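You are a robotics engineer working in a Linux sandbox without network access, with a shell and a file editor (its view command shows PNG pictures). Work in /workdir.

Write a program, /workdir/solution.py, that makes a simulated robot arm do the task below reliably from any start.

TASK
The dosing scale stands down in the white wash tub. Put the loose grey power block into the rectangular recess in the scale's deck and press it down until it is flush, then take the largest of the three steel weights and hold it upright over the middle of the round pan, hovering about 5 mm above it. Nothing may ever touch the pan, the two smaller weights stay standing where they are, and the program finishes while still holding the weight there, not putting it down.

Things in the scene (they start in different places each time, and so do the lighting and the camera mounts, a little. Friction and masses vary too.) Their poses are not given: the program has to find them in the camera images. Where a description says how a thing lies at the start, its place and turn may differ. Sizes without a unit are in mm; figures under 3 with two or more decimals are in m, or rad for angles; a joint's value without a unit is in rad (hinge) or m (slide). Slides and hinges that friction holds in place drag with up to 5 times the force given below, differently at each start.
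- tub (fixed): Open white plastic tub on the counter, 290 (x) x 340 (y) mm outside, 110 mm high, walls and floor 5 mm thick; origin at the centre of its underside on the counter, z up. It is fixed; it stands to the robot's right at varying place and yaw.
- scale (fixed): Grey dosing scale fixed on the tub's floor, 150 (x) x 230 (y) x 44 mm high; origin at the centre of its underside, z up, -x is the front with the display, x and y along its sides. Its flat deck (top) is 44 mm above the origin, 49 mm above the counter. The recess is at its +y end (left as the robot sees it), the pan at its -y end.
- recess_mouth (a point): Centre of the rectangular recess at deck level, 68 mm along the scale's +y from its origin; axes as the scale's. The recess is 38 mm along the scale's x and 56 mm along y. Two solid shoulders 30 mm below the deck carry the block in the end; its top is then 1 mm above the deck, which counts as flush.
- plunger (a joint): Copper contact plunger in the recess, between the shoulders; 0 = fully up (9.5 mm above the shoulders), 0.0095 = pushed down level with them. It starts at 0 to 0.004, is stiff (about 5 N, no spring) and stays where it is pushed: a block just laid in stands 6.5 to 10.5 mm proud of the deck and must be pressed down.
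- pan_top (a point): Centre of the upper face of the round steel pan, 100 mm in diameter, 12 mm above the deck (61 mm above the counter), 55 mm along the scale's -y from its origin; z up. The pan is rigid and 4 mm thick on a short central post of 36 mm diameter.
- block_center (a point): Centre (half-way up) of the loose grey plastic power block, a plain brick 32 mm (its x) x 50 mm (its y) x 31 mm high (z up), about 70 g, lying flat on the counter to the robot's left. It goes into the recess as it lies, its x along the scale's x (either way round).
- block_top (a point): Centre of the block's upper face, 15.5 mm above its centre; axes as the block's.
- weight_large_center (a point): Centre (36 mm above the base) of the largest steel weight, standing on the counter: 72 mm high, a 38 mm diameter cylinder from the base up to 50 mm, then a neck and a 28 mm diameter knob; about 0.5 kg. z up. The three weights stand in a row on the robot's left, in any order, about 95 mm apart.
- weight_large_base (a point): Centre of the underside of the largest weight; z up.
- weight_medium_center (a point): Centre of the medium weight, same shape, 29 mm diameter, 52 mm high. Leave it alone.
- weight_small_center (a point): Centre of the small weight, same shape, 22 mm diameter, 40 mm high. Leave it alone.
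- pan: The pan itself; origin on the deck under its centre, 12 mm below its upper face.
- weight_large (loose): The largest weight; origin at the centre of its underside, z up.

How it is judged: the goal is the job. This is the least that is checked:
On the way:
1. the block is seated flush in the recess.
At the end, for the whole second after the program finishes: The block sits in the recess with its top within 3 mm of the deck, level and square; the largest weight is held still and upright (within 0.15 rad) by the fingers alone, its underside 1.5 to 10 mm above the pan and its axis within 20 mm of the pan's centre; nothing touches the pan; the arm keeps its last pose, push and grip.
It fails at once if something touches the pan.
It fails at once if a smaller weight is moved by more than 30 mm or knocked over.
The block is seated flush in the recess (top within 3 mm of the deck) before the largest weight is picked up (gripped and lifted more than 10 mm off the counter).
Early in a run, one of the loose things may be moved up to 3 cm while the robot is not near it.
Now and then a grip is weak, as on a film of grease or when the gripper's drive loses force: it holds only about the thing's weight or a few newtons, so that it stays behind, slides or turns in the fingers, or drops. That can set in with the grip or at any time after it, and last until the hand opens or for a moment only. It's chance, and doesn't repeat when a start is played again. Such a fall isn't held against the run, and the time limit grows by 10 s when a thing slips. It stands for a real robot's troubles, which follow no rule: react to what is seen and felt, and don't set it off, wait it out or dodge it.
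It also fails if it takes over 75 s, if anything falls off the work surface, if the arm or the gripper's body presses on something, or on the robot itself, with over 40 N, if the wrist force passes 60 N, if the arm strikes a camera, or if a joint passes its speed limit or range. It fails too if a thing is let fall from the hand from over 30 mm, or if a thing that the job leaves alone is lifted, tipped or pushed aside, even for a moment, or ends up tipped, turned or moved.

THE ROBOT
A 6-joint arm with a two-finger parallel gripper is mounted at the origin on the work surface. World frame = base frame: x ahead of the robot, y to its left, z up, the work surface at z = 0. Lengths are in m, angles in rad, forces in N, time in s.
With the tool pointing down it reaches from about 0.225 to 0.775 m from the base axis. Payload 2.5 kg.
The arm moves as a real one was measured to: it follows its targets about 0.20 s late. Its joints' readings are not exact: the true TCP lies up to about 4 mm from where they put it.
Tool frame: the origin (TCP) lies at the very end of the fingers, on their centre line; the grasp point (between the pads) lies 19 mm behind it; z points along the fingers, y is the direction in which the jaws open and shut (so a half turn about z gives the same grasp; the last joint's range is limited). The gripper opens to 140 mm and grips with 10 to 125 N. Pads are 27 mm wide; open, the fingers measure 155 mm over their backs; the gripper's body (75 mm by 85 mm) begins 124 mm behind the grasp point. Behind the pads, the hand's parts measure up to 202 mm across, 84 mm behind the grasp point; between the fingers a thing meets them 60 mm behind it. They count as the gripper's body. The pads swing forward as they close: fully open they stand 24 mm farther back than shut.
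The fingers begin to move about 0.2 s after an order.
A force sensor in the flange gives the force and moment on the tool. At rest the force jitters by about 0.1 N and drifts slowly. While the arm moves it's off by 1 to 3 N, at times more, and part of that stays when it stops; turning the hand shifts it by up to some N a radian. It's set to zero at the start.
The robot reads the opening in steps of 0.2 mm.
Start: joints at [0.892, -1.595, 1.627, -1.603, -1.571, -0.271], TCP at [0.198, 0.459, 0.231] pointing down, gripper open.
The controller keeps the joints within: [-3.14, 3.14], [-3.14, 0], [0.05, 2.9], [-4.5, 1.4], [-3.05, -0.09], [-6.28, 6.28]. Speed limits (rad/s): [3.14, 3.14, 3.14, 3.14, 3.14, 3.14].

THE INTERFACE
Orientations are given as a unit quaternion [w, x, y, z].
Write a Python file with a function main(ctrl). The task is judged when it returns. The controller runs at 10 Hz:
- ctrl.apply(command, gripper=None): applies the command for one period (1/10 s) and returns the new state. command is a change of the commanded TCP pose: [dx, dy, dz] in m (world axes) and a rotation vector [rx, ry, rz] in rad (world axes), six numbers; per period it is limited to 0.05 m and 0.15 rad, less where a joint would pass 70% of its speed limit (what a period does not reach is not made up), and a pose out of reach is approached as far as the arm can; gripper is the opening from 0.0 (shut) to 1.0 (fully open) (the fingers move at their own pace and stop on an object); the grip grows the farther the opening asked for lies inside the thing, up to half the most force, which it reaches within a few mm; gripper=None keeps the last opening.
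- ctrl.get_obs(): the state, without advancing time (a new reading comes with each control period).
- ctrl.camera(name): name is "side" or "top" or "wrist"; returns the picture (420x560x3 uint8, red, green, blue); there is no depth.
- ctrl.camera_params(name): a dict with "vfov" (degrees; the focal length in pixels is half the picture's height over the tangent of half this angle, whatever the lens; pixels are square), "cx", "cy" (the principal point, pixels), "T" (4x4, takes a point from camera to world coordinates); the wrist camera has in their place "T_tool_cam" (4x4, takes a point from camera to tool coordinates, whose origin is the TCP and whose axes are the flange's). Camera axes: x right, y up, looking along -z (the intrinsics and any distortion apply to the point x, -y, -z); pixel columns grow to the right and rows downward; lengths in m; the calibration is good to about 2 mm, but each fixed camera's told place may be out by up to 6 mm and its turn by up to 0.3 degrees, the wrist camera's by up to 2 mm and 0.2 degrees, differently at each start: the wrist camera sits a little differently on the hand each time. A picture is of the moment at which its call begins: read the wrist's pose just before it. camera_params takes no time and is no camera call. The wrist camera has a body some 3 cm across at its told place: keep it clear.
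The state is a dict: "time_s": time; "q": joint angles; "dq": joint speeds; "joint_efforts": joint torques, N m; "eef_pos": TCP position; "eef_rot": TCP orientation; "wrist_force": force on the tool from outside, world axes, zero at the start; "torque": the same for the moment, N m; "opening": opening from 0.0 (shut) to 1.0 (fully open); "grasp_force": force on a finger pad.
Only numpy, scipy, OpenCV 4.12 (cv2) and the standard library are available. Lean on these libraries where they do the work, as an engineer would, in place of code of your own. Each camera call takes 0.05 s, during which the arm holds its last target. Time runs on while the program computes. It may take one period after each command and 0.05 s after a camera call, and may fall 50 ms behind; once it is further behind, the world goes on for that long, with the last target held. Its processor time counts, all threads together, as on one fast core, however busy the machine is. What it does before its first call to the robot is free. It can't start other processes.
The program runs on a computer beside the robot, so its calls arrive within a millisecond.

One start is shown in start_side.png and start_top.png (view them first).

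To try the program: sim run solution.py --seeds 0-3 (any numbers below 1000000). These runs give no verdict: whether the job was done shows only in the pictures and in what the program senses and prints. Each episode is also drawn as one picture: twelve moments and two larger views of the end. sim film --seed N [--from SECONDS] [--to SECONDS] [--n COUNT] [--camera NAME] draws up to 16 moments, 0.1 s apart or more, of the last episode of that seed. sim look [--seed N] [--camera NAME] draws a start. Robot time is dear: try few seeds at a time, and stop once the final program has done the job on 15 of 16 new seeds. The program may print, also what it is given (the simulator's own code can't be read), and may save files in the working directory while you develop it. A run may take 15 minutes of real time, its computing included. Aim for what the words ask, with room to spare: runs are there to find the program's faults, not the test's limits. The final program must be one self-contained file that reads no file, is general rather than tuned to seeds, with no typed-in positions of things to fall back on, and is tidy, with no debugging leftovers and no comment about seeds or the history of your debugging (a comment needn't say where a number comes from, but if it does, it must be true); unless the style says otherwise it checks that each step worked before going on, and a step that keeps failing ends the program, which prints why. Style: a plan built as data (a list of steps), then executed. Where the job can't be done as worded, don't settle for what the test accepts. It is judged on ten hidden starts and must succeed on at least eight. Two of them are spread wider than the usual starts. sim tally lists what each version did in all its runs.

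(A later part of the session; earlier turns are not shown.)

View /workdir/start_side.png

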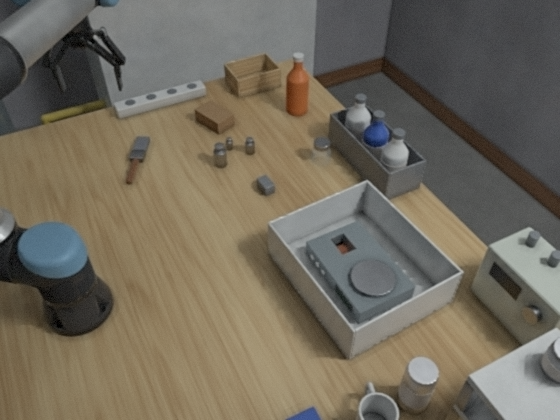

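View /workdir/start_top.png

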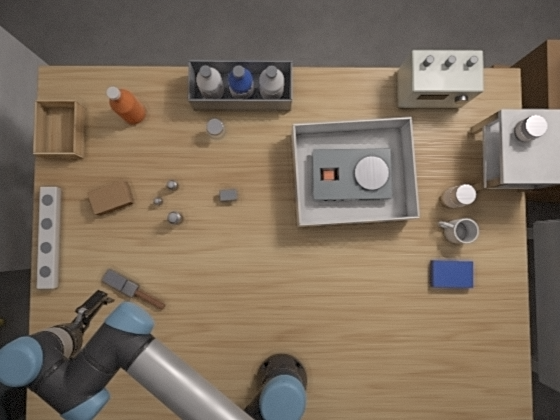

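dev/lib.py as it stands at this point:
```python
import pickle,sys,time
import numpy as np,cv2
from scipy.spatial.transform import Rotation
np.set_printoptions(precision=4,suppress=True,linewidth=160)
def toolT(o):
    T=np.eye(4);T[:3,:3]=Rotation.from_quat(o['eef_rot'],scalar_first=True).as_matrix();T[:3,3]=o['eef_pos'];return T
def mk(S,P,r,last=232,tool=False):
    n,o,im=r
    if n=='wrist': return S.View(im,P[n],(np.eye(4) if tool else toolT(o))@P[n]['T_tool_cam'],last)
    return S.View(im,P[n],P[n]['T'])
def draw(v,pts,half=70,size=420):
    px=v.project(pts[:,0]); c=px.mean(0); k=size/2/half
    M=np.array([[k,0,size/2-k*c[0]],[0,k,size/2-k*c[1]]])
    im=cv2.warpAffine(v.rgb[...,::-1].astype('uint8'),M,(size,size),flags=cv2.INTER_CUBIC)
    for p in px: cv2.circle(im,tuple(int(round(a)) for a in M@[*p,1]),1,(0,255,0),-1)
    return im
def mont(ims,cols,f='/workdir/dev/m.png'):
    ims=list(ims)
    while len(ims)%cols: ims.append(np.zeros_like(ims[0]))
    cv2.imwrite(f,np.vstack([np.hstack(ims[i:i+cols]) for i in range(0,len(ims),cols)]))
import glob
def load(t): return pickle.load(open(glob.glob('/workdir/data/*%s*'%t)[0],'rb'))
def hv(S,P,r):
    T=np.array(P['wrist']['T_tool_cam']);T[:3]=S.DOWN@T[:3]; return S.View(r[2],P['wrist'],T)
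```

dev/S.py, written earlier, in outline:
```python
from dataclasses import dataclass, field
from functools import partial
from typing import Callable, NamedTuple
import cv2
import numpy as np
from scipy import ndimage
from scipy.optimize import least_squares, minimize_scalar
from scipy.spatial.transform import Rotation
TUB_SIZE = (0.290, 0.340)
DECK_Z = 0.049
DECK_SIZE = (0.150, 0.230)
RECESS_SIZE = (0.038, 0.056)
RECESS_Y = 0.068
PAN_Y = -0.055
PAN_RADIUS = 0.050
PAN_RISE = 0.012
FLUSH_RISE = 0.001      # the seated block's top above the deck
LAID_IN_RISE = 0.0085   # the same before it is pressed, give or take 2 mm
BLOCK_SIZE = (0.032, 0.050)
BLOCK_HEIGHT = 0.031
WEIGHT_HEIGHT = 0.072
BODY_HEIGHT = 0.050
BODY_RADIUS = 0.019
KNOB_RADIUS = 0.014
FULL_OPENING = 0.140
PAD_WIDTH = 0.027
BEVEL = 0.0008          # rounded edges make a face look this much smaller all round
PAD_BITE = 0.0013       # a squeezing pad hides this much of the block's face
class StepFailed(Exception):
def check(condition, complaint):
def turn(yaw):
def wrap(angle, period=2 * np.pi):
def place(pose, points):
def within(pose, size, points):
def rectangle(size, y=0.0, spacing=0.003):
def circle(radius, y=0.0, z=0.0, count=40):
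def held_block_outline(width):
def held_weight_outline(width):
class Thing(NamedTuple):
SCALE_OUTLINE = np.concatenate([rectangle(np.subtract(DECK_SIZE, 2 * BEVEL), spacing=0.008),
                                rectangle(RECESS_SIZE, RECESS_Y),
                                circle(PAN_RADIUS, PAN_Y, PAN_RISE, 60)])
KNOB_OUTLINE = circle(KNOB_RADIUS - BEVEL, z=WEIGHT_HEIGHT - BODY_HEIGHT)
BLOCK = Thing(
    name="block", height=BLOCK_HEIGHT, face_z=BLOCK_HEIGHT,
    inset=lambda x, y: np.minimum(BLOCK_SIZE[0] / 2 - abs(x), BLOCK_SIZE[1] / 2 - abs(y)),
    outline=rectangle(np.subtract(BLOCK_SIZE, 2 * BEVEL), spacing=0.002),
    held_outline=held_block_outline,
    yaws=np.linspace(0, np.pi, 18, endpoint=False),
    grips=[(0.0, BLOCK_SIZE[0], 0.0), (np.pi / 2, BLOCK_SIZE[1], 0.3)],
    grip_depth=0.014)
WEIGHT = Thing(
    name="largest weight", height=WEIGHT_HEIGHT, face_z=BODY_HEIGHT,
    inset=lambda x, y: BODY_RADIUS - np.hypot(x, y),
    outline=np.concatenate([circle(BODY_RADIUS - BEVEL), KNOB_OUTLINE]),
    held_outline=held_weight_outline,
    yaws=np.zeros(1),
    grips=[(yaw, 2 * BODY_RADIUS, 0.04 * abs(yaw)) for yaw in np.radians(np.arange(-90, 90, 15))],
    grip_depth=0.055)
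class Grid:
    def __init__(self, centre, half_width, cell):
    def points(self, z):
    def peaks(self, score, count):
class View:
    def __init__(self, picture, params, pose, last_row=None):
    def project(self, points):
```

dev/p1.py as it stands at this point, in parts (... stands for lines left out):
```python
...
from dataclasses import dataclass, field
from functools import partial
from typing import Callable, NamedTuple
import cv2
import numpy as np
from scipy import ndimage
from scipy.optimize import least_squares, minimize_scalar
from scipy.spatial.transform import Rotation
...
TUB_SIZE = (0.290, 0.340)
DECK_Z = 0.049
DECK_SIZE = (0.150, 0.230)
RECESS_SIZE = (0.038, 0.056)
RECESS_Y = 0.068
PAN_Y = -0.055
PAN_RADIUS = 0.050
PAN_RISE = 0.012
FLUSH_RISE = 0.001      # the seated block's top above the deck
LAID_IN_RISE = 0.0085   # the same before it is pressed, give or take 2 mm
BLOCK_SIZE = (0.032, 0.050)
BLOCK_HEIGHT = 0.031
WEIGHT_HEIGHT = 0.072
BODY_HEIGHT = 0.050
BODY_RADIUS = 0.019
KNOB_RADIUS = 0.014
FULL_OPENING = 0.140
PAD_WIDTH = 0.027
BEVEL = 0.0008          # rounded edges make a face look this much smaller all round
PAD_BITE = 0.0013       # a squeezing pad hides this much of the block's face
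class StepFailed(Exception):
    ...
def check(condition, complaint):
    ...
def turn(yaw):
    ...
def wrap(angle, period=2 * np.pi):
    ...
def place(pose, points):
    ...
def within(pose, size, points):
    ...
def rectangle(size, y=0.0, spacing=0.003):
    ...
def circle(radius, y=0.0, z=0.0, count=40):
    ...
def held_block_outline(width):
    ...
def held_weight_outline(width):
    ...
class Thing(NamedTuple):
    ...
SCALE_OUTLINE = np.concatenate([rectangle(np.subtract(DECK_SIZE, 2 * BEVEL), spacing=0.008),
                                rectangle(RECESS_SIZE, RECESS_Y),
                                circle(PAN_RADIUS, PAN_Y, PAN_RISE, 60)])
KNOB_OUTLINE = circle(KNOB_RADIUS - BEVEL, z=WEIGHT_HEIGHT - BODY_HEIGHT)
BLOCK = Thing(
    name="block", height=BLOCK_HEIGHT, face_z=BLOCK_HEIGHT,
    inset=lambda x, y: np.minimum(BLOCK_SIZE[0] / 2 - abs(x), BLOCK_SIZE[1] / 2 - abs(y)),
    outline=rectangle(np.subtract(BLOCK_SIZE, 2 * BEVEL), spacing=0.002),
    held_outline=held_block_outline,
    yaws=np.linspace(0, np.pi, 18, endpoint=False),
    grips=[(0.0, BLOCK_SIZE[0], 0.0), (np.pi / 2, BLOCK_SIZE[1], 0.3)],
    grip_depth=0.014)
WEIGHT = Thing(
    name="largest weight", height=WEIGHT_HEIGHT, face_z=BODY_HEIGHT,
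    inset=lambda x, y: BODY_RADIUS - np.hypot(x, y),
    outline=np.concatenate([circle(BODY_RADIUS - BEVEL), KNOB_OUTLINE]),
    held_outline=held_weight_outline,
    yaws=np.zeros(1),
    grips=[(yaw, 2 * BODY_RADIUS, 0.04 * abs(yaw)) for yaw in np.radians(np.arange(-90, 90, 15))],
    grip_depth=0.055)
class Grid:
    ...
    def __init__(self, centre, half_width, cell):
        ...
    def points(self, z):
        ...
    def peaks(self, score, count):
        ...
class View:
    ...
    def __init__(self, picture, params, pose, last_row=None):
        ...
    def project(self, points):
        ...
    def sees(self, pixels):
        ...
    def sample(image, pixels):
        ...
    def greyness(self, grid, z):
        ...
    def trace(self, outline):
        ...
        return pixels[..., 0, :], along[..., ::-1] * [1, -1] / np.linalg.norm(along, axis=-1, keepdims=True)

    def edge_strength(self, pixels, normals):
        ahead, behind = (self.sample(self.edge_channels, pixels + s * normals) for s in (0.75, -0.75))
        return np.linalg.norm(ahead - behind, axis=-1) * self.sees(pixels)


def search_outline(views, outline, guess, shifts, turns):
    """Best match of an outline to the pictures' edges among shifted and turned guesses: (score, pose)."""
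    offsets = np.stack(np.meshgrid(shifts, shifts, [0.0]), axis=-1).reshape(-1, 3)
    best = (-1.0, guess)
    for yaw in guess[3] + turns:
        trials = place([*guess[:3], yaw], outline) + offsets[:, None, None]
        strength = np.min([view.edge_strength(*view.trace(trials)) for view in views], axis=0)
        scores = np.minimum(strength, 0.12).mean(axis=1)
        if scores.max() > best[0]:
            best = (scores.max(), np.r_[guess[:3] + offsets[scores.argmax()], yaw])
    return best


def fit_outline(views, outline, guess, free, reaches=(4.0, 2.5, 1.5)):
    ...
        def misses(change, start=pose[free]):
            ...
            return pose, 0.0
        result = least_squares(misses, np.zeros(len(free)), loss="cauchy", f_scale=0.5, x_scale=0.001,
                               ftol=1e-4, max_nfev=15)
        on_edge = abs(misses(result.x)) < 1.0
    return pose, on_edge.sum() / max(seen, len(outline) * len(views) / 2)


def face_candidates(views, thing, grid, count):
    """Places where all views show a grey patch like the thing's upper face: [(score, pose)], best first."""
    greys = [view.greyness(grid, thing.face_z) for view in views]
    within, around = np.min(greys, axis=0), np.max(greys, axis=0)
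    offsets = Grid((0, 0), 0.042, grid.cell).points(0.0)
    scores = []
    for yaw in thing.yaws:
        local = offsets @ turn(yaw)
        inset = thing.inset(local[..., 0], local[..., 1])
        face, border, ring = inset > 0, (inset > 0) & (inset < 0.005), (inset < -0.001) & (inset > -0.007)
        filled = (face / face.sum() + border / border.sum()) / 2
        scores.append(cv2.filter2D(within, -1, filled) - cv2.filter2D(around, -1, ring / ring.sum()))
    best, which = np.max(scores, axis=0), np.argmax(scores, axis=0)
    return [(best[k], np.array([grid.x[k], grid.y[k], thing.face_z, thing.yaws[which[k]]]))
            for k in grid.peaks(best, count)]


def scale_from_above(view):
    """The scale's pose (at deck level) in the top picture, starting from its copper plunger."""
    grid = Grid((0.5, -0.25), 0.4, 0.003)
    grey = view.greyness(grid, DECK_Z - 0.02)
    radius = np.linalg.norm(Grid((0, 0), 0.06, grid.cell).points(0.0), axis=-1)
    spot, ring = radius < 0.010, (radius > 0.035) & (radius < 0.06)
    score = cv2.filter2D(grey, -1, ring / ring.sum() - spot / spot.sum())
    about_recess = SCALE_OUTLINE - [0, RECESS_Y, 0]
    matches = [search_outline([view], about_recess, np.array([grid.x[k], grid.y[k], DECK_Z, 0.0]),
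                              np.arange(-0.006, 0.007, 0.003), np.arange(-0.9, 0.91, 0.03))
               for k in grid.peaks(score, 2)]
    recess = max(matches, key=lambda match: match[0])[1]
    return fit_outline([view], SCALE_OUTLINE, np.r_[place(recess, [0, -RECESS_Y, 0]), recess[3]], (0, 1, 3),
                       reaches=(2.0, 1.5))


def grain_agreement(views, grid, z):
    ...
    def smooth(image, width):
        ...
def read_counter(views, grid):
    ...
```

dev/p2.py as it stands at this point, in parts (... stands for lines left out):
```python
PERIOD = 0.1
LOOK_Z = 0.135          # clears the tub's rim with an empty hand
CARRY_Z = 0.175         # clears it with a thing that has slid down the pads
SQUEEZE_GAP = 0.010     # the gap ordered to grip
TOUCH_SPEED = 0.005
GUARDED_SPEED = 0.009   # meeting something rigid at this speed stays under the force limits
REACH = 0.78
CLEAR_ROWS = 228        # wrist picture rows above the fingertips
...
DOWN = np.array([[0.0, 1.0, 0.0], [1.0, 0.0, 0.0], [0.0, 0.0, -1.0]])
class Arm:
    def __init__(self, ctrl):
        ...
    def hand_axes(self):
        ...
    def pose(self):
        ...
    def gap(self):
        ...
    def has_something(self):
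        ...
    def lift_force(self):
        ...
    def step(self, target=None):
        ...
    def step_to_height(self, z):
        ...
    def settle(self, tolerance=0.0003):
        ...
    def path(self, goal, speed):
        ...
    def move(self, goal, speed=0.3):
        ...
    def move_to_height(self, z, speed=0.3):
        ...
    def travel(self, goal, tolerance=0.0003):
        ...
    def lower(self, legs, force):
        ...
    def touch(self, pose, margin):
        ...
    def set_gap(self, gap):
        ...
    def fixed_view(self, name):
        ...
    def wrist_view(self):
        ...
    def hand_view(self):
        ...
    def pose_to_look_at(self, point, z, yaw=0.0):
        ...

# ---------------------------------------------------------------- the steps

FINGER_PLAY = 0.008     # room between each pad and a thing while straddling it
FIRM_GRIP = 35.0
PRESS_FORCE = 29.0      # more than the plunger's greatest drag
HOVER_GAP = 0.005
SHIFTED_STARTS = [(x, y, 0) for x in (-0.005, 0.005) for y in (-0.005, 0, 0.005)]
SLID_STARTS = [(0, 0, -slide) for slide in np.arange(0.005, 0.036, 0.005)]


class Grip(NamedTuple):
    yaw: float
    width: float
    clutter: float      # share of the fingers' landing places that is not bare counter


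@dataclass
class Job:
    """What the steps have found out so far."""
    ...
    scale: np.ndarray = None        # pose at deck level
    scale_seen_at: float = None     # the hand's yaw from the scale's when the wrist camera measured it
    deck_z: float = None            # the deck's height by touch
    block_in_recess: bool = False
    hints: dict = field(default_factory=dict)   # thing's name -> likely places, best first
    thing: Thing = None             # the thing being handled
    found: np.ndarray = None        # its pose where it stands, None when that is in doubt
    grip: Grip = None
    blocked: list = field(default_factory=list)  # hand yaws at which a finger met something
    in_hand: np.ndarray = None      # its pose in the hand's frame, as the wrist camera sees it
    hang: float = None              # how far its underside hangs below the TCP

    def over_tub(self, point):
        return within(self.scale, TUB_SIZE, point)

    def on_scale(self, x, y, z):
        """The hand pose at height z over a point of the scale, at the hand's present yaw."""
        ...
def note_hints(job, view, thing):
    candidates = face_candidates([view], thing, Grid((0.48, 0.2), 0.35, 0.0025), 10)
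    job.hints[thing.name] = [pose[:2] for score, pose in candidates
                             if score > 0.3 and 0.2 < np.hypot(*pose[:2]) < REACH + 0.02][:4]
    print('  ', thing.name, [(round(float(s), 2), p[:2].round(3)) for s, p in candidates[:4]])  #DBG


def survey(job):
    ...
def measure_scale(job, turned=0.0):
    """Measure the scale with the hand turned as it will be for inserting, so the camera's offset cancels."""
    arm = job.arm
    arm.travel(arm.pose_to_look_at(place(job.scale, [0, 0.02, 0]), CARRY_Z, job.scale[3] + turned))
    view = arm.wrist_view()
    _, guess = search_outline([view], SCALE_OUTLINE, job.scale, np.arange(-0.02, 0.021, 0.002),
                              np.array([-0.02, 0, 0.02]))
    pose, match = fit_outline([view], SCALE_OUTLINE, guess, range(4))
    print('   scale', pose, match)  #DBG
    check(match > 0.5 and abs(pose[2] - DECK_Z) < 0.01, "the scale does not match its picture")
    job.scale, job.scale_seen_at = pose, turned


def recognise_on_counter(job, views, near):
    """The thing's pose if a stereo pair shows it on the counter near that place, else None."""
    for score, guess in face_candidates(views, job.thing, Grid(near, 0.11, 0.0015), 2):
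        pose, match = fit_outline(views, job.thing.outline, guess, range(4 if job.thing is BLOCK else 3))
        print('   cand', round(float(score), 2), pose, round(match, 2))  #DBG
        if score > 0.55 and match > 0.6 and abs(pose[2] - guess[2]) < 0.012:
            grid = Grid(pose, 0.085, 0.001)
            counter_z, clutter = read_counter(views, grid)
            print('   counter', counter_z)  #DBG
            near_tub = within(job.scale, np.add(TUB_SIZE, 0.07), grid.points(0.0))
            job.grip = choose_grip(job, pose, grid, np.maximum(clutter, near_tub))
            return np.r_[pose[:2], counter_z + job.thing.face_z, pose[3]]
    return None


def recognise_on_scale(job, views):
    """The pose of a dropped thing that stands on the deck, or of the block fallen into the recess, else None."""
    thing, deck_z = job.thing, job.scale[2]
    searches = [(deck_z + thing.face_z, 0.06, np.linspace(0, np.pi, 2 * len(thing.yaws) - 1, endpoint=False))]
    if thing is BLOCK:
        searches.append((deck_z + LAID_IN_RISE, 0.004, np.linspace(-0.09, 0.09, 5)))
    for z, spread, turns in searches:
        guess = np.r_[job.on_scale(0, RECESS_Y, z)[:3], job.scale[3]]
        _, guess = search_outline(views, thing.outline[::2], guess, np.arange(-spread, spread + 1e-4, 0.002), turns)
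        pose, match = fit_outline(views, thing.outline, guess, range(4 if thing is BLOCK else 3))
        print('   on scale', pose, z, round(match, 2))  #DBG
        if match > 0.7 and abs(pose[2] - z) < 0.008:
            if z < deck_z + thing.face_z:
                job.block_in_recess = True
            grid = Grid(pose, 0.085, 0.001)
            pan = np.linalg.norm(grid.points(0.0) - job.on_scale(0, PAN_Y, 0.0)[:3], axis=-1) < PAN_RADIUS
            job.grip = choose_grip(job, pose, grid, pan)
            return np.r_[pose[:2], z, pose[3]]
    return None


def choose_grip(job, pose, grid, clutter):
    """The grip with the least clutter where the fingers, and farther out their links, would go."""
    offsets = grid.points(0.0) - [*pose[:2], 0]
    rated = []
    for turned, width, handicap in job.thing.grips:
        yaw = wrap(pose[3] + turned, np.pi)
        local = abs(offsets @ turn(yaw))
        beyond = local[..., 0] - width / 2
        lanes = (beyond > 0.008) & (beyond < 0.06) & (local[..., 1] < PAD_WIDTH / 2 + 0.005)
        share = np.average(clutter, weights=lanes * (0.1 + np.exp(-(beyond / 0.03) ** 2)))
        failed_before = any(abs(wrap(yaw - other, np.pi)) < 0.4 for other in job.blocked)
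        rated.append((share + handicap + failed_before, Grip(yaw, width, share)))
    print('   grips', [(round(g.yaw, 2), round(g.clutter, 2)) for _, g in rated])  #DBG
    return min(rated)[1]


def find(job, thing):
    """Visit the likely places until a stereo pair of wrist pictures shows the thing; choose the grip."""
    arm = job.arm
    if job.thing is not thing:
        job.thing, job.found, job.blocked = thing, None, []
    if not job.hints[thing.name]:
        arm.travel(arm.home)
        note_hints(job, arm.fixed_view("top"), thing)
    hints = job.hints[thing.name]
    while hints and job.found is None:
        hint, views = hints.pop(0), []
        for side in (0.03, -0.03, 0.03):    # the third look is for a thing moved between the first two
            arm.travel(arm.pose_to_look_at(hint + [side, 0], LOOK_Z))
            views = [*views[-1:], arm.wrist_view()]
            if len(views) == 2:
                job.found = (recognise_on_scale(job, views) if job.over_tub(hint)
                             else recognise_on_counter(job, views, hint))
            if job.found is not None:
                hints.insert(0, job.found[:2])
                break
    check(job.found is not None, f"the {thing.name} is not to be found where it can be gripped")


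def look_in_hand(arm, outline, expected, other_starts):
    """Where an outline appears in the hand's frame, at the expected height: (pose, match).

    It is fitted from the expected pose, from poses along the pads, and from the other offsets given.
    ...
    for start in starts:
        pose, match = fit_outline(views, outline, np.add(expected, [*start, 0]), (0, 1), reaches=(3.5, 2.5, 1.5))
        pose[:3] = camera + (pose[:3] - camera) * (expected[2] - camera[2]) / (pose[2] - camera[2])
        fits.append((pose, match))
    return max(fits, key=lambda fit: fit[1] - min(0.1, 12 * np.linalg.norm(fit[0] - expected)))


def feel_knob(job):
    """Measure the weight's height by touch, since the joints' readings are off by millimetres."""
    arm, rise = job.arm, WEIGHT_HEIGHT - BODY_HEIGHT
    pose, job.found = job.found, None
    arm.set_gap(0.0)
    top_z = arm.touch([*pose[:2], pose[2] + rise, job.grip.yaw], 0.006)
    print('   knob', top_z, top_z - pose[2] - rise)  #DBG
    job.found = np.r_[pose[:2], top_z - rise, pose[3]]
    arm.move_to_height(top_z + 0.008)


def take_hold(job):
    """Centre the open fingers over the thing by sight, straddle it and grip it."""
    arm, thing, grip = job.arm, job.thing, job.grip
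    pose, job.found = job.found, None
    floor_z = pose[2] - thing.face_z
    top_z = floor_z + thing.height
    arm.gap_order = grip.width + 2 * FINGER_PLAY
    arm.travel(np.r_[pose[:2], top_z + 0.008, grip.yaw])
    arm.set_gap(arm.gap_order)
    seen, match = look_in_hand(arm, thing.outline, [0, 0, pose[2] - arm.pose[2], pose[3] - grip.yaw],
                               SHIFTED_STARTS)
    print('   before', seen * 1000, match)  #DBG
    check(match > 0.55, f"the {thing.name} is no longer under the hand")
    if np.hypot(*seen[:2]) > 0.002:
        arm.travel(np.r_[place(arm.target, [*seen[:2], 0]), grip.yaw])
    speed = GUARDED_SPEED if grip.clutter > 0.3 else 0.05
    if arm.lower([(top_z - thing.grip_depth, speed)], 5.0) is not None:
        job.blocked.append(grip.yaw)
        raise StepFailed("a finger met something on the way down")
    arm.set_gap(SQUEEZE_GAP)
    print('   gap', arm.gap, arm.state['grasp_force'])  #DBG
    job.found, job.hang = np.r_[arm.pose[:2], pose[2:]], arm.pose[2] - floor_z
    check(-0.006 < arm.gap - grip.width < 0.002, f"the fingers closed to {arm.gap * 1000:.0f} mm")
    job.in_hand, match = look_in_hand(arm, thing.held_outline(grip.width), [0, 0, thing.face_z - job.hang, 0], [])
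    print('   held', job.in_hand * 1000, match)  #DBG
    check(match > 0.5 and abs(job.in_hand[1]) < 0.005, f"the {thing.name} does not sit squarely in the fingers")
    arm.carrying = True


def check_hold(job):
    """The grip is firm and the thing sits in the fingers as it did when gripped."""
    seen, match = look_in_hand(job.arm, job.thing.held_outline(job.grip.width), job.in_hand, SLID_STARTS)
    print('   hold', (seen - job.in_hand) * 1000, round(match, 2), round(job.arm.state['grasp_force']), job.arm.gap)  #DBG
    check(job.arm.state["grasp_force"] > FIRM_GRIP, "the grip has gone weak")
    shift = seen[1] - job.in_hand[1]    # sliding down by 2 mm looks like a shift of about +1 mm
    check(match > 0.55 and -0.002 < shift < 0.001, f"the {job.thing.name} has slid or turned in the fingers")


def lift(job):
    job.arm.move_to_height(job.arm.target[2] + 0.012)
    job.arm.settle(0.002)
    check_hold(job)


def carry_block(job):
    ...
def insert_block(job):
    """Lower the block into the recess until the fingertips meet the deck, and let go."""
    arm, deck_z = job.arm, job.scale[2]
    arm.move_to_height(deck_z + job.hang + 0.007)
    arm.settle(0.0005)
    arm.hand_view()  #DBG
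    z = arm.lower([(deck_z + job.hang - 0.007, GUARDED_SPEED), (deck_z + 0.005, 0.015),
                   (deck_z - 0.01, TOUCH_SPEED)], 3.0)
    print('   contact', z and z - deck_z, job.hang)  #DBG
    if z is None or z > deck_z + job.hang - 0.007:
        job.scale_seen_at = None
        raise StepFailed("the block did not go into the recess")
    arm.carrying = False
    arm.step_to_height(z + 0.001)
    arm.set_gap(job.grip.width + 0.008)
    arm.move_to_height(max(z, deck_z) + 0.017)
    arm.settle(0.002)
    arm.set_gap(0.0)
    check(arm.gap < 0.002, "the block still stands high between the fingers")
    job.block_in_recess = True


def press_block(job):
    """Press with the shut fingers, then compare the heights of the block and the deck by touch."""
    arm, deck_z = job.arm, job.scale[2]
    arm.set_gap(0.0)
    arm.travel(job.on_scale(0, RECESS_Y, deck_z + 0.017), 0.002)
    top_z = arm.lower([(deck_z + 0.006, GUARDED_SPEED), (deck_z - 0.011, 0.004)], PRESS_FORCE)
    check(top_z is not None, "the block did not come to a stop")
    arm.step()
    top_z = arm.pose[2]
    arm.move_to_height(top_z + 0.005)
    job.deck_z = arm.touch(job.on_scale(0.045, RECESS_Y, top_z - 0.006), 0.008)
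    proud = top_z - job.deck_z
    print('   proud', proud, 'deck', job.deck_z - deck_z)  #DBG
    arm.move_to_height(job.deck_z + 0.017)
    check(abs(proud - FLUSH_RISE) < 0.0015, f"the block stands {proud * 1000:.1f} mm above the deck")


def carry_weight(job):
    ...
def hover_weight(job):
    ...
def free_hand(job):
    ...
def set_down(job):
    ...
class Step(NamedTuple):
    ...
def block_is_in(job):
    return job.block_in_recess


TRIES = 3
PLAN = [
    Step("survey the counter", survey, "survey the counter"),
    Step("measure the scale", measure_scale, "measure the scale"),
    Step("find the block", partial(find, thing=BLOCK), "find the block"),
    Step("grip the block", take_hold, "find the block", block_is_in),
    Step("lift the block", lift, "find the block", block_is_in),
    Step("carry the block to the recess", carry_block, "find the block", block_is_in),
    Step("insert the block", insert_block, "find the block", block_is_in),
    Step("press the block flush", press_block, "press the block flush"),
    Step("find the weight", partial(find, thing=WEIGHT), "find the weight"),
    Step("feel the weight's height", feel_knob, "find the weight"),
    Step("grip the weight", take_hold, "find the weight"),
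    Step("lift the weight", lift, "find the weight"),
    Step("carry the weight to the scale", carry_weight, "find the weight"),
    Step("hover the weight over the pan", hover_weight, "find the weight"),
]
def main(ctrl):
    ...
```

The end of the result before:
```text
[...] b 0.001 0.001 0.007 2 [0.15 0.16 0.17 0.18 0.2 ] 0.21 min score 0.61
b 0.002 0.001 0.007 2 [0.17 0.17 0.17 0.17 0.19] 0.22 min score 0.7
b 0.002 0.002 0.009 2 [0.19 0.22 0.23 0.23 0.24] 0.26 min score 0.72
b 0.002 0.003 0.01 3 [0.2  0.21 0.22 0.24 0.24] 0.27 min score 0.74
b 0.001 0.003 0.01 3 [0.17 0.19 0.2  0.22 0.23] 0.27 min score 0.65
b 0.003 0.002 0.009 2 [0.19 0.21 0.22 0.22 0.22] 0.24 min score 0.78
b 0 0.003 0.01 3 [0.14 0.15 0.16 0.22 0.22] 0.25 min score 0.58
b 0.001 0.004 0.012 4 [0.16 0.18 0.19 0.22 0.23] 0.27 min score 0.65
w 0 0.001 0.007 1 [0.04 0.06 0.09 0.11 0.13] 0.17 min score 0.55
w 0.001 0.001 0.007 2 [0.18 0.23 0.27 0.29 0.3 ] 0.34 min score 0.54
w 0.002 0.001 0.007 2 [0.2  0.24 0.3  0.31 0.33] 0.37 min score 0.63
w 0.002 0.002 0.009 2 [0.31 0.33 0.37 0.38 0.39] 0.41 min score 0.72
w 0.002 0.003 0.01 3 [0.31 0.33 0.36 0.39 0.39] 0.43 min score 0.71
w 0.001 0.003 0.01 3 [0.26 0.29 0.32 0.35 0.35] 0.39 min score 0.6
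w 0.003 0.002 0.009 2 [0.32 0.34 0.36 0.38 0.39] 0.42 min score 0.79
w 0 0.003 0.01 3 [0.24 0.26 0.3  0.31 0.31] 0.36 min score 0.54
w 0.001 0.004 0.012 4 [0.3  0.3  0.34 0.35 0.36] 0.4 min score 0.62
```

```bash
cd /workdir/dev; python3 - <<'E'
def rep(s,a,b):
    assert s.count(a)==1,(s.count(a),a); return s.replace(a,b)
s=open('p1.py').read()
s=rep(s,"LAID_IN_RISE = 0.0085   # the same before it is pressed, give or take 2 mm\n","")
s=rep(s,'''def search_outline(views, outline, guess, shifts, turns):
    """Best match of an outline to the pictures' edges among''','''def search_outline(view, outline, guess, shifts, turns):
    """Best match of an outline to the picture's edges among''')
s=rep(s,'''        strength = np.min([view.edge_strength(*view.trace(trials)) for view in views], axis=0)
        scores = np.minimum(strength, 0.12).mean(axis=1)
''','''        scores = np.minimum(view.edge_strength(*view.trace(trials)), 0.12).mean(axis=1)
''')
s=rep(s,"search_outline([view], about_recess","search_outline(view, about_recess")
a=s.index("def face_candidates"); b=s.index("    best, which =")
s=s[:a]+'''def face_candidates(views, thing, grid, count, blur=0.0, isolation=1.0):
    """Places where all views show a grey patch like the thing's upper face: [(score, pose)], best first.

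    Blur is how far from its true edge the patch may end; isolation is the penalty for grey around it.
    """
    greys = [view.greyness(grid, thing.face_z) for view in views]
    grey_in_all, grey_in_any = np.min(greys, axis=0), np.max(greys, axis=0)
    offsets = Grid((0, 0), 0.045, grid.cell).points(0.0)
    scores = []
    for yaw in thing.yaws:
        local = offsets @ turn(yaw)
        inset = thing.inset(local[..., 0], local[..., 1])
        face = inset > blur
        border = face & (inset < blur + 0.005)
        ring = (inset < -0.001 - blur / 2) & (inset > -0.007 - blur)
        scores.append(cv2.filter2D(grey_in_all, -1, (face / face.sum() + border / border.sum()) / 2)
                      - cv2.filter2D(grey_in_any, -1, isolation * ring / ring.sum()))
'''+s[b:]
s=rep(s,"def face_candidates",'''def track_texture(before, now, points, reach=20):
    """How many pixels the patch spanned by the points has moved up the picture: (shift, likeness)."""
    def texture(view):
        level = np.log(view.light + 20)
        return np.tanh((cv2.GaussianBlur(level, (0, 0), 0.7) - cv2.GaussianBlur(level, (0, 0), 2.5)) / 0.04)

    mask = np.zeros(before.light.shape, np.uint8)
    cv2.fillConvexPoly(mask, cv2.convexHull(np.round(before.project(points)).astype(np.int32)), 1)
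    x, y, w, h = cv2.boundingRect(mask)
    patch = np.s_[y:y + h, x:x + w]
    likeness = cv2.matchTemplate(texture(now)[y - reach:y + h + reach, x - 1:x + w + 1], texture(before)[patch],
                                 cv2.TM_CCOEFF_NORMED, mask=mask[patch]).max(axis=1)
    row = likeness[1:-1].argmax() + 1
    above, peak, below = likeness[row - 1:row + 2]
    return reach - row - 0.5 * (above - below) / (above - 2 * peak + below), peak


def face_candidates''')
open('p1.py','w').write(s)

s=open('p2.py').read()
s=rep(s,"search_outline([view], SCALE_OUTLINE","search_outline(view, SCALE_OUTLINE")
s=rep(s,'''Grid((0.48, 0.2), 0.35, 0.0025), 10)
    job.hints[thing.name] = [pose[:2] for score, pose in candidates
                             if score > 0.3 and 0.2 < np.hypot(*pose[:2]) < REACH + 0.02][:4]
''','''Grid((0.48, 0.2), 0.35, 0.0025), 12, blur=0.002, isolation=2.0)
    job.hints[thing.name] = [pose[:2] for score, pose in candidates
                             if score > 0.2 and np.hypot(*pose[:2]) < REACH + 0.03 and not job.over_tub(pose)][:4]
''')
a=s.index("def recognise_on_scale"); b=s.index("def choose_grip")
s=s[:a]+'''def recess_is_filled(job):
    """Whether something hides the copper plunger from above."""
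    recess = job.on_scale(0, RECESS_Y, job.scale[2])
    job.arm.travel(job.arm.pose_to_look_at(recess, LOOK_Z))
    view = job.arm.wrist_view()
    warmth = view.sample(view.warmth, view.project(Grid(recess, 0.012, 0.001).points(recess[2])))
    print('   warmth', warmth.max())  #DBG
    return np.percentile(warmth, 98) < 0.15


'''+s[b:]
s=s.replace("recognise_on_counter","recognise")
a=s.index("    hints = job.hints[thing.name]\n    while"); b=s.index("def feel_knob")
s=s[:a]+'''    hints = job.hints[thing.name]
    if hints and job.over_tub(hints[0]):
        check(thing is BLOCK and recess_is_filled(job), f"the {thing.name} has fallen into the tub")
        job.block_in_recess = True
        return
    while hints and job.found is None:
        hint, views = hints.pop(0), []
        for side in (0.03, -0.03, 0.03):    # the third look is for a thing moved between the first two
            arm.travel(arm.pose_to_look_at(hint + [side, 0], LOOK_Z))
            views = [*views[-1:], arm.wrist_view()]
            job.found = recognise(job, views, hint) if len(views) == 2 else None
            if job.found is not None:
                hints.insert(0, job.found[:2])
                job.height_felt = False
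                break
    check(job.found is not None, f"the {thing.name} is not to be seen standing on the counter")


'''+s[b:]
s=rep(s,"def feel_knob",'''def fit_in_hand(view, outline, expected, sideways=(0.0,)):
    """An outline's pose in the hand's frame: (pose, match). Of several fits, good and near ones win."""
    fits = [fit_outline([view], outline, np.add(expected, [x, y, 0, 0]), (0, 1), reaches=(3.5, 2.5, 1.5))
            for x in sideways for y in np.linspace(-0.009, 0.009, 7)]
    return max(fits, key=lambda fit: fit[1] - 15 * np.linalg.norm(fit[0] - expected))


def feel_knob''')
s=rep(s,"    job.found = np.r_[pose[:2], top_z - rise, pose[3]]\n","    job.found, job.height_felt = np.r_[pose[:2], top_z - rise, pose[3]], True\n")
s=rep(s,"    grip: Grip = None\n","    height_felt: bool = False       # whether that pose's height comes from touch\n    grip: Grip = None\n")
s=rep(s,"    hang: float = None ","    hold_view: View = None          # the wrist picture of it just after gripping\n    hang: float = None ")
s=rep(s,'''look_in_hand(arm, thing.outline, [0, 0, pose[2] - arm.pose[2], pose[3] - grip.yaw],
                               SHIFTED_STARTS)''','''fit_in_hand(arm.hand_view(), thing.outline, [0, 0, pose[2] - arm.pose[2], pose[3] - grip.yaw],
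                              sideways=(-0.005, 0.0, 0.005))''')
s=rep(s,'''    job.in_hand, match = look_in_hand(arm, thing.held_outline(grip.width), [0, 0, thing.face_z - job.hang, 0], [])
''','''    job.hold_view = arm.hand_view()
    job.in_hand, match = fit_in_hand(job.hold_view, thing.held_outline(grip.width),
                                     [0, 0, thing.face_z - job.hang, 0])
''')
a=s.index("SHIFTED_STARTS = "); b=s.index("\n\nclass Grip"); s=s[:a]+s[b:]
a=s.index("def check_hold"); b=s.index("def lift(")
s=s[:a]+'''def check_hold(job, tolerance=1.5):
    """The grip is firm and the thing has moved in it by less than the tolerance, in pixels.

    A slide of 1 mm down the pads moves it by about 0.7 pixels.
    """
    points = place(job.in_hand, job.thing.held_outline(job.grip.width)[:, 0])
    shift, likeness = track_texture(job.hold_view, job.arm.hand_view(), points)
    print('   hold %.2f %.2f' % (shift, likeness), round(job.arm.state['grasp_force']))  #DBG
    check(job.arm.state["grasp_force"] > FIRM_GRIP, "the grip has gone weak")
    check(likeness > 0.35 and abs(shift) < tolerance, f"the {job.thing.name} has slid or turned in the fingers")


'''+s[b:]
s=rep(s,"    job.arm.settle(0.002)\n    check_hold(job)","    job.arm.settle(0.002)\n    check_hold(job, tolerance=0.7)")
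s=rep(s,"    arm.carrying = False\n    arm.step_to_height","    arm.carrying = False\n    job.scale[2] = min(deck_z, z)\n    arm.step_to_height")
s=rep(s,"max(z, deck_z) + 0.017","z + 0.014")
s=rep(s,"job.on_scale(0, RECESS_Y, deck_z + 0.017), 0.002)","job.on_scale(0, RECESS_Y, min(arm.target[2], deck_z + BLOCK_HEIGHT + 0.006)), 0.002)")
s=rep(s,'feel_knob, "find the weight")','feel_knob, "find the weight", lambda job: job.height_felt)')
s=rep(s,"    job.in_hand, match = fit_in","    job.in_hand, match = fit_in")
open('p2.py','w').write(s)
E
cat p1.py p2.py > S.py
cat > t10.py <<'E'
from lib import *
import S
# likeness at zero shift for slid weights, and for a much larger synthetic slide
for t in ('e42cea','e6b483','42626d','c3362f','a1225e'):
    P,rec,log=load(t); W=[r for r in rec if r[0]=='wrist' and r[1]['grasp_force']>8 and 33<r[1]['opening']*140<38]
    a,b=hv(S,P,W[0]),hv(S,P,W[1]); pts=S.place(np.array([0,0,.0325,0]),S.held_weight_outline(.038)[:,0])
    out=[S.track_texture(a,b,pts),S.track_texture(a,b,pts,2)]
    for k in (.95,.9,.86):
        M=cv2.getRotationMatrix2D((280,136),0,k); c=hv(S,P,(0,0,cv2.warpAffine(W[1][2],M,(560,420)))); out.append(S.track_texture(a,c,pts))
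    print(t,np.round(out,2).tolist())
E
python3 t10.py; sed -n '/- the steps/,$p' p2.py
```

```text
e42cea [[7.62, 0.56], [-0.67, 0.1], [12.68, 0.29], [-6.44, 0.17], [-1.63, 0.14]]
e6b483 [[6.12, 0.53], [0.29, -0.07], [11.64, 0.13], [14.95, 0.13], [19.3, 0.1]]
42626d [[5.5, 0.56], [-15.7, 0.19], [10.34, 0.31], [15.92, 0.13], [22.16, 0.06]]
c3362f [[5.7, 0.53], [-151.13, 0.15], [11.78, 0.28], [13.67, 0.17], [18.15, 0.14]]
a1225e [[0.1, 0.95], [0.1, 0.95], [6.23, 0.68], [11.34, 0.29], [15.58, 0.24]]
# ---------------------------------------------------------------- the steps

FINGER_PLAY = 0.008     # room between each pad and a thing while straddling it
FIRM_GRIP = 35.0
PRESS_FORCE = 29.0      # more than the plunger's greatest drag
HOVER_GAP = 0.005


class Grip(NamedTuple):
    yaw: float
    width: float
    clutter: float      # share of the fingers' landing places that is not bare counter


@dataclass
class Job:
    """What the steps have found out so far."""
    arm: Arm
    scale: np.ndarray = None        # pose at deck level
    scale_seen_at: float = None     # the hand's yaw from the scale's when the wrist camera measured it
    deck_z: float = None            # the deck's height by touch
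    block_in_recess: bool = False
    hints: dict = field(default_factory=dict)   # thing's name -> likely places, best first
    thing: Thing = None             # the thing being handled
    found: np.ndarray = None        # its pose where it stands, None when that is in doubt
    height_felt: bool = False       # whether that pose's height comes from touch
    grip: Grip = None
    blocked: list = field(default_factory=list)  # hand yaws at which a finger met something
    in_hand: np.ndarray = None      # its pose in the hand's frame, as the wrist camera sees it
    hold_view: View = None          # the wrist picture of it just after gripping
    hang: float = None              # how far its underside hangs below the TCP

    def over_tub(self, point):
        return within(self.scale, TUB_SIZE, point)

    def on_scale(self, x, y, z):
        """The hand pose at height z over a point of the scale, at the hand's present yaw."""
        return np.r_[place(self.scale, [x, y, 0])[:2], z, self.arm.target[3]]


def note_hints(job, view, thing):
    candidates = face_candidates([view], thing, Grid((0.48, 0.2), 0.35, 0.0025), 12, blur=0.002, isolation=2.0)
    job.hints[thing.name] = [pose[:2] for score, pose in candidates
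                             if score > 0.2 and np.hypot(*pose[:2]) < REACH + 0.03 and not job.over_tub(pose)][:4]
    print('  ', thing.name, [(round(float(s), 2), p[:2].round(3)) for s, p in candidates[:4]])  #DBG


def survey(job):
    view = job.arm.fixed_view("top")
    job.scale, match = scale_from_above(view)
    print('   scale', job.scale, match)  #DBG
    check(match > 0.5, "the scale is not to be seen from above")
    for thing in (BLOCK, WEIGHT):
        note_hints(job, view, thing)


def measure_scale(job, turned=0.0):
    """Measure the scale with the hand turned as it will be for inserting, so the camera's offset cancels."""
    arm = job.arm
    arm.travel(arm.pose_to_look_at(place(job.scale, [0, 0.02, 0]), CARRY_Z, job.scale[3] + turned))
    view = arm.wrist_view()
    _, guess = search_outline(view, SCALE_OUTLINE, job.scale, np.arange(-0.02, 0.021, 0.002),
                              np.array([-0.02, 0, 0.02]))
    pose, match = fit_outline([view], SCALE_OUTLINE, guess, range(4))
    print('   scale', pose, match)  #DBG
    check(match > 0.5 and abs(pose[2] - DECK_Z) < 0.01, "the scale does not match its picture")
    job.scale, job.scale_seen_at = pose, turned


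def recognise(job, views, near):
    """The thing's pose if a stereo pair shows it on the counter near that place, else None."""
    for score, guess in face_candidates(views, job.thing, Grid(near, 0.11, 0.0015), 2):
        pose, match = fit_outline(views, job.thing.outline, guess, range(4 if job.thing is BLOCK else 3))
        print('   cand', round(float(score), 2), pose, round(match, 2))  #DBG
        if score > 0.55 and match > 0.6 and abs(pose[2] - guess[2]) < 0.012:
            grid = Grid(pose, 0.085, 0.001)
            counter_z, clutter = read_counter(views, grid)
            print('   counter', counter_z)  #DBG
            near_tub = within(job.scale, np.add(TUB_SIZE, 0.07), grid.points(0.0))
            job.grip = choose_grip(job, pose, grid, np.maximum(clutter, near_tub))
            return np.r_[pose[:2], counter_z + job.thing.face_z, pose[3]]
    return None


def recess_is_filled(job):
    """Whether something hides the copper plunger from above."""
    recess = job.on_scale(0, RECESS_Y, job.scale[2])
    job.arm.travel(job.arm.pose_to_look_at(recess, LOOK_Z))
    view = job.arm.wrist_view()
    warmth = view.sample(view.warmth, view.project(Grid(recess, 0.012, 0.001).points(recess[2])))
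    print('   warmth', warmth.max())  #DBG
    return np.percentile(warmth, 98) < 0.15


def choose_grip(job, pose, grid, clutter):
    """The grip with the least clutter where the fingers, and farther out their links, would go."""
    offsets = grid.points(0.0) - [*pose[:2], 0]
    rated = []
    for turned, width, handicap in job.thing.grips:
        yaw = wrap(pose[3] + turned, np.pi)
        local = abs(offsets @ turn(yaw))
        beyond = local[..., 0] - width / 2
        lanes = (beyond > 0.008) & (beyond < 0.06) & (local[..., 1] < PAD_WIDTH / 2 + 0.005)
        share = np.average(clutter, weights=lanes * (0.1 + np.exp(-(beyond / 0.03) ** 2)))
        failed_before = any(abs(wrap(yaw - other, np.pi)) < 0.4 for other in job.blocked)
        rated.append((share + handicap + failed_before, Grip(yaw, width, share)))
    print('   grips', [(round(g.yaw, 2), round(g.clutter, 2)) for _, g in rated])  #DBG
    return min(rated)[1]


def find(job, thing):
    """Visit the likely places until a stereo pair of wrist pictures shows the thing; choose the grip."""
    arm = job.arm
    if job.thing is not thing:
        job.thing, job.found, job.blocked = thing, None, []
    if not job.hints[thing.name]:
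        arm.travel(arm.home)
        note_hints(job, arm.fixed_view("top"), thing)
    hints = job.hints[thing.name]
    if hints and job.over_tub(hints[0]):
        check(thing is BLOCK and recess_is_filled(job), f"the {thing.name} has fallen into the tub")
        job.block_in_recess = True
        return
    while hints and job.found is None:
        hint, views = hints.pop(0), []
        for side in (0.03, -0.03, 0.03):    # the third look is for a thing moved between the first two
            arm.travel(arm.pose_to_look_at(hint + [side, 0], LOOK_Z))
            views = [*views[-1:], arm.wrist_view()]
            job.found = recognise(job, views, hint) if len(views) == 2 else None
            if job.found is not None:
                hints.insert(0, job.found[:2])
                job.height_felt = False
                break
    check(job.found is not None, f"the {thing.name} is not to be seen standing on the counter")


def fit_in_hand(view, outline, expected, sideways=(0.0,)):
    """An outline's pose in the hand's frame: (pose, match). Of several fits, good and near ones win."""
    fits = [fit_outline([view], outline, np.add(expected, [x, y, 0, 0]), (0, 1), reaches=(3.5, 2.5, 1.5))
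            for x in sideways for y in np.linspace(-0.009, 0.009, 7)]
    return max(fits, key=lambda fit: fit[1] - 15 * np.linalg.norm(fit[0] - expected))


def feel_knob(job):
    """Measure the weight's height by touch, since the joints' readings are off by millimetres."""
    arm, rise = job.arm, WEIGHT_HEIGHT - BODY_HEIGHT
    pose, job.found = job.found, None
    arm.set_gap(0.0)
    top_z = arm.touch([*pose[:2], pose[2] + rise, job.grip.yaw], 0.006)
    print('   knob', top_z, top_z - pose[2] - rise)  #DBG
    job.found, job.height_felt = np.r_[pose[:2], top_z - rise, pose[3]], True
    arm.move_to_height(top_z + 0.008)


def take_hold(job):
    """Centre the open fingers over the thing by sight, straddle it and grip it."""
    arm, thing, grip = job.arm, job.thing, job.grip
    pose, job.found = job.found, None
    floor_z = pose[2] - thing.face_z
    top_z = floor_z + thing.height
    arm.gap_order = grip.width + 2 * FINGER_PLAY
    arm.travel(np.r_[pose[:2], top_z + 0.008, grip.yaw])
    arm.set_gap(arm.gap_order)
    seen, match = fit_in_hand(arm.hand_view(), thing.outline, [0, 0, pose[2] - arm.pose[2], pose[3] - grip.yaw],
                              sideways=(-0.005, 0.0, 0.005))
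    print('   before', seen * 1000, match)  #DBG
    check(match > 0.55, f"the {thing.name} is no longer under the hand")
    if np.hypot(*seen[:2]) > 0.002:
        arm.travel(np.r_[place(arm.target, [*seen[:2], 0]), grip.yaw])
    speed = GUARDED_SPEED if grip.clutter > 0.3 else 0.05
    if arm.lower([(top_z - thing.grip_depth, speed)], 5.0) is not None:
        job.blocked.append(grip.yaw)
        raise StepFailed("a finger met something on the way down")
    arm.set_gap(SQUEEZE_GAP)
    print('   gap', arm.gap, arm.state['grasp_force'])  #DBG
    job.found, job.hang = np.r_[arm.pose[:2], pose[2:]], arm.pose[2] - floor_z
    check(-0.006 < arm.gap - grip.width < 0.002, f"the fingers closed to {arm.gap * 1000:.0f} mm")
    job.hold_view = arm.hand_view()
    job.in_hand, match = fit_in_hand(job.hold_view, thing.held_outline(grip.width),
                                     [0, 0, thing.face_z - job.hang, 0])
    print('   held', job.in_hand * 1000, match)  #DBG
    check(match > 0.5 and abs(job.in_hand[1]) < 0.005, f"the {thing.name} does not sit squarely in the fingers")
    arm.carrying = True


def check_hold(job, tolerance=1.5):
    """The grip is firm and the thing has moved in it by less than the tolerance, in pixels.

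    A slide of 1 mm down the pads moves it by about 0.7 pixels.
    """
    points = place(job.in_hand, job.thing.held_outline(job.grip.width)[:, 0])
    shift, likeness = track_texture(job.hold_view, job.arm.hand_view(), points)
    print('   hold %.2f %.2f' % (shift, likeness), round(job.arm.state['grasp_force']))  #DBG
    check(job.arm.state["grasp_force"] > FIRM_GRIP, "the grip has gone weak")
    check(likeness > 0.35 and abs(shift) < tolerance, f"the {job.thing.name} has slid or turned in the fingers")


def lift(job):
    job.arm.move_to_height(job.arm.target[2] + 0.012)
    job.arm.settle(0.002)
    check_hold(job, tolerance=0.7)


def carry_block(job):
    arm = job.arm
    turned = 0.0 if job.grip.width == BLOCK_SIZE[0] else np.copysign(np.pi / 2, job.grip.yaw)
    if job.scale_seen_at != turned:
        measure_scale(job, turned)
    yaw = job.scale[3] + turned
    over_recess = job.on_scale(0, RECESS_Y, CARRY_Z)[:3] - turn(yaw) @ [*job.in_hand[:2], 0]
    arm.move_to_height(CARRY_Z)
    arm.move([*over_recess, yaw])


def insert_block(job):
    """Lower the block into the recess until the fingertips meet the deck, and let go."""
    arm, deck_z = job.arm, job.scale[2]
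    arm.move_to_height(deck_z + job.hang + 0.007)
    arm.settle(0.0005)
    arm.hand_view()  #DBG
    z = arm.lower([(deck_z + job.hang - 0.007, GUARDED_SPEED), (deck_z + 0.005, 0.015),
                   (deck_z - 0.01, TOUCH_SPEED)], 3.0)
    print('   contact', z and z - deck_z, job.hang)  #DBG
    if z is None or z > deck_z + job.hang - 0.007:
        job.scale_seen_at = None
        raise StepFailed("the block did not go into the recess")
    arm.carrying = False
    job.scale[2] = min(deck_z, z)
    arm.step_to_height(z + 0.001)
    arm.set_gap(job.grip.width + 0.008)
    arm.move_to_height(z + 0.014)
    arm.settle(0.002)
    arm.set_gap(0.0)
    check(arm.gap < 0.002, "the block still stands high between the fingers")
    job.block_in_recess = True


def press_block(job):
    """Press with the shut fingers, then compare the heights of the block and the deck by touch."""
    arm, deck_z = job.arm, job.scale[2]
    arm.set_gap(0.0)
    arm.travel(job.on_scale(0, RECESS_Y, min(arm.target[2], deck_z + BLOCK_HEIGHT + 0.006)), 0.002)
    top_z = arm.lower([(deck_z + 0.006, GUARDED_SPEED), (deck_z - 0.011, 0.004)], PRESS_FORCE)
    check(top_z is not None, "the block did not come to a stop")
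    arm.step()
    top_z = arm.pose[2]
    arm.move_to_height(top_z + 0.005)
    job.deck_z = arm.touch(job.on_scale(0.045, RECESS_Y, top_z - 0.006), 0.008)
    proud = top_z - job.deck_z
    print('   proud', proud, 'deck', job.deck_z - deck_z)  #DBG
    arm.move_to_height(job.deck_z + 0.017)
    check(abs(proud - FLUSH_RISE) < 0.0015, f"the block stands {proud * 1000:.1f} mm above the deck")


def carry_weight(job):
    """Bring the weight to just above the scale, beside the pan, and see that it is still held well."""
    arm = job.arm
    beside_pan = job.on_scale(0, RECESS_Y, job.deck_z + job.hang + 0.06)
    if not job.over_tub(arm.target):
        arm.move_to_height(CARRY_Z)
        arm.move([*beside_pan[:2], CARRY_Z, beside_pan[3]])
    arm.move(beside_pan)
    check_hold(job)


def hover_weight(job):
    arm = job.arm
    hover_z = job.deck_z + PAN_RISE + HOVER_GAP + job.hang
    arm.move(job.on_scale(0, PAN_Y, hover_z + 0.025))
    check_hold(job)
    arm.move_to_height(hover_z)
    arm.settle(0.0002)
    check_hold(job)
    check(np.linalg.norm((arm.pose - job.on_scale(0, PAN_Y, hover_z))[:3]) < 0.001, "the hand is not in its place")


def free_hand(job):
    """After a failure: stand a held thing on the nearest safe place, open the hand and lift it clear."""
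    arm, thing = job.arm, job.thing
    was_carrying, arm.carrying = arm.carrying, False
    if arm.has_something and job.found is not None:
        set_down(job)
        return
    if was_carrying:
        job.hints[thing.name] = [arm.pose[:2]]
    job.found = None
    arm.move_to_height(max(arm.target[2], LOOK_Z))


def set_down(job):
    arm, thing = job.arm, job.thing
    body_gripped = arm.gap > job.grip.width - 0.007
    longest_hang = thing.face_z if body_gripped else thing.height
    if thing is WEIGHT and job.over_tub(arm.target):
        spot = job.on_scale(0, RECESS_Y, job.deck_z + FLUSH_RISE + thing.face_z)
        job.found, safe_z = np.r_[spot[:3], 0.0], job.deck_z + PAN_RISE + longest_hang + 0.005
    else:
        safe_z = CARRY_Z
    floor_z = job.found[2] - thing.face_z
    if np.hypot(*(arm.target - job.found)[:2]) > 0.005:
        arm.move_to_height(max(arm.target[2], safe_z))
        arm.move([*job.found[:2], arm.target[2], job.grip.yaw])
    arm.move_to_height(min(arm.target[2], floor_z + longest_hang + 0.004))
    arm.settle(0.002)
    arm.lower([(floor_z + job.hang - 0.002, GUARDED_SPEED)], 8.0)
    arm.set_gap(job.grip.width + 2 * FINGER_PLAY)
    arm.move_to_height(floor_z + thing.height + 0.012)
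    arm.settle(0.002)


# ---------------------------------------------------------------- the plan

class Step(NamedTuple):
    name: str
    action: Callable
    retry_from: str     # where the plan resumes after this step has failed
    skip_if: Callable = lambda job: False


def block_is_in(job):
    return job.block_in_recess


TRIES = 3
PLAN = [
    Step("survey the counter", survey, "survey the counter"),
    Step("measure the scale", measure_scale, "measure the scale"),
    Step("find the block", partial(find, thing=BLOCK), "find the block"),
    Step("grip the block", take_hold, "find the block", block_is_in),
    Step("lift the block", lift, "find the block", block_is_in),
    Step("carry the block to the recess", carry_block, "find the block", block_is_in),
    Step("insert the block", insert_block, "find the block", block_is_in),
    Step("press the block flush", press_block, "press the block flush"),
    Step("find the weight", partial(find, thing=WEIGHT), "find the weight"),
    Step("feel the weight's height", feel_knob, "find the weight", lambda job: job.height_felt),
    Step("grip the weight", take_hold, "find the weight"),
    Step("lift the weight", lift, "find the weight"),
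    Step("carry the weight to the scale", carry_weight, "find the weight"),
    Step("hover the weight over the pan", hover_weight, "find the weight"),
]


def main(ctrl):
    job = Job(Arm(ctrl))
    names = [step.name for step in PLAN]
    failures = dict.fromkeys(names, 0)
    index = 0
    while index < len(PLAN):
        step = PLAN[index]
        print(' >', step.name, round(job.arm.state['time_s'], 1))  #DBG
        try:
            if not step.skip_if(job):
                step.action(job)
            index += 1
        except StepFailed as reason:
            failures[step.name] += 1
            print(f"{job.arm.state['time_s']:.1f} s: could not {step.name}: {reason}")
            free_hand(job)
            if failures[step.name] == TRIES:
                print(f"Giving up: could not {step.name} in {TRIES} tries.")
                return
            index = names.index(step.retry_from)
    print(f"Done at {job.arm.state['time_s']:.1f} s: the block is flush and the weight hovers over the pan.")
    AFTER(job)  #DBG
```

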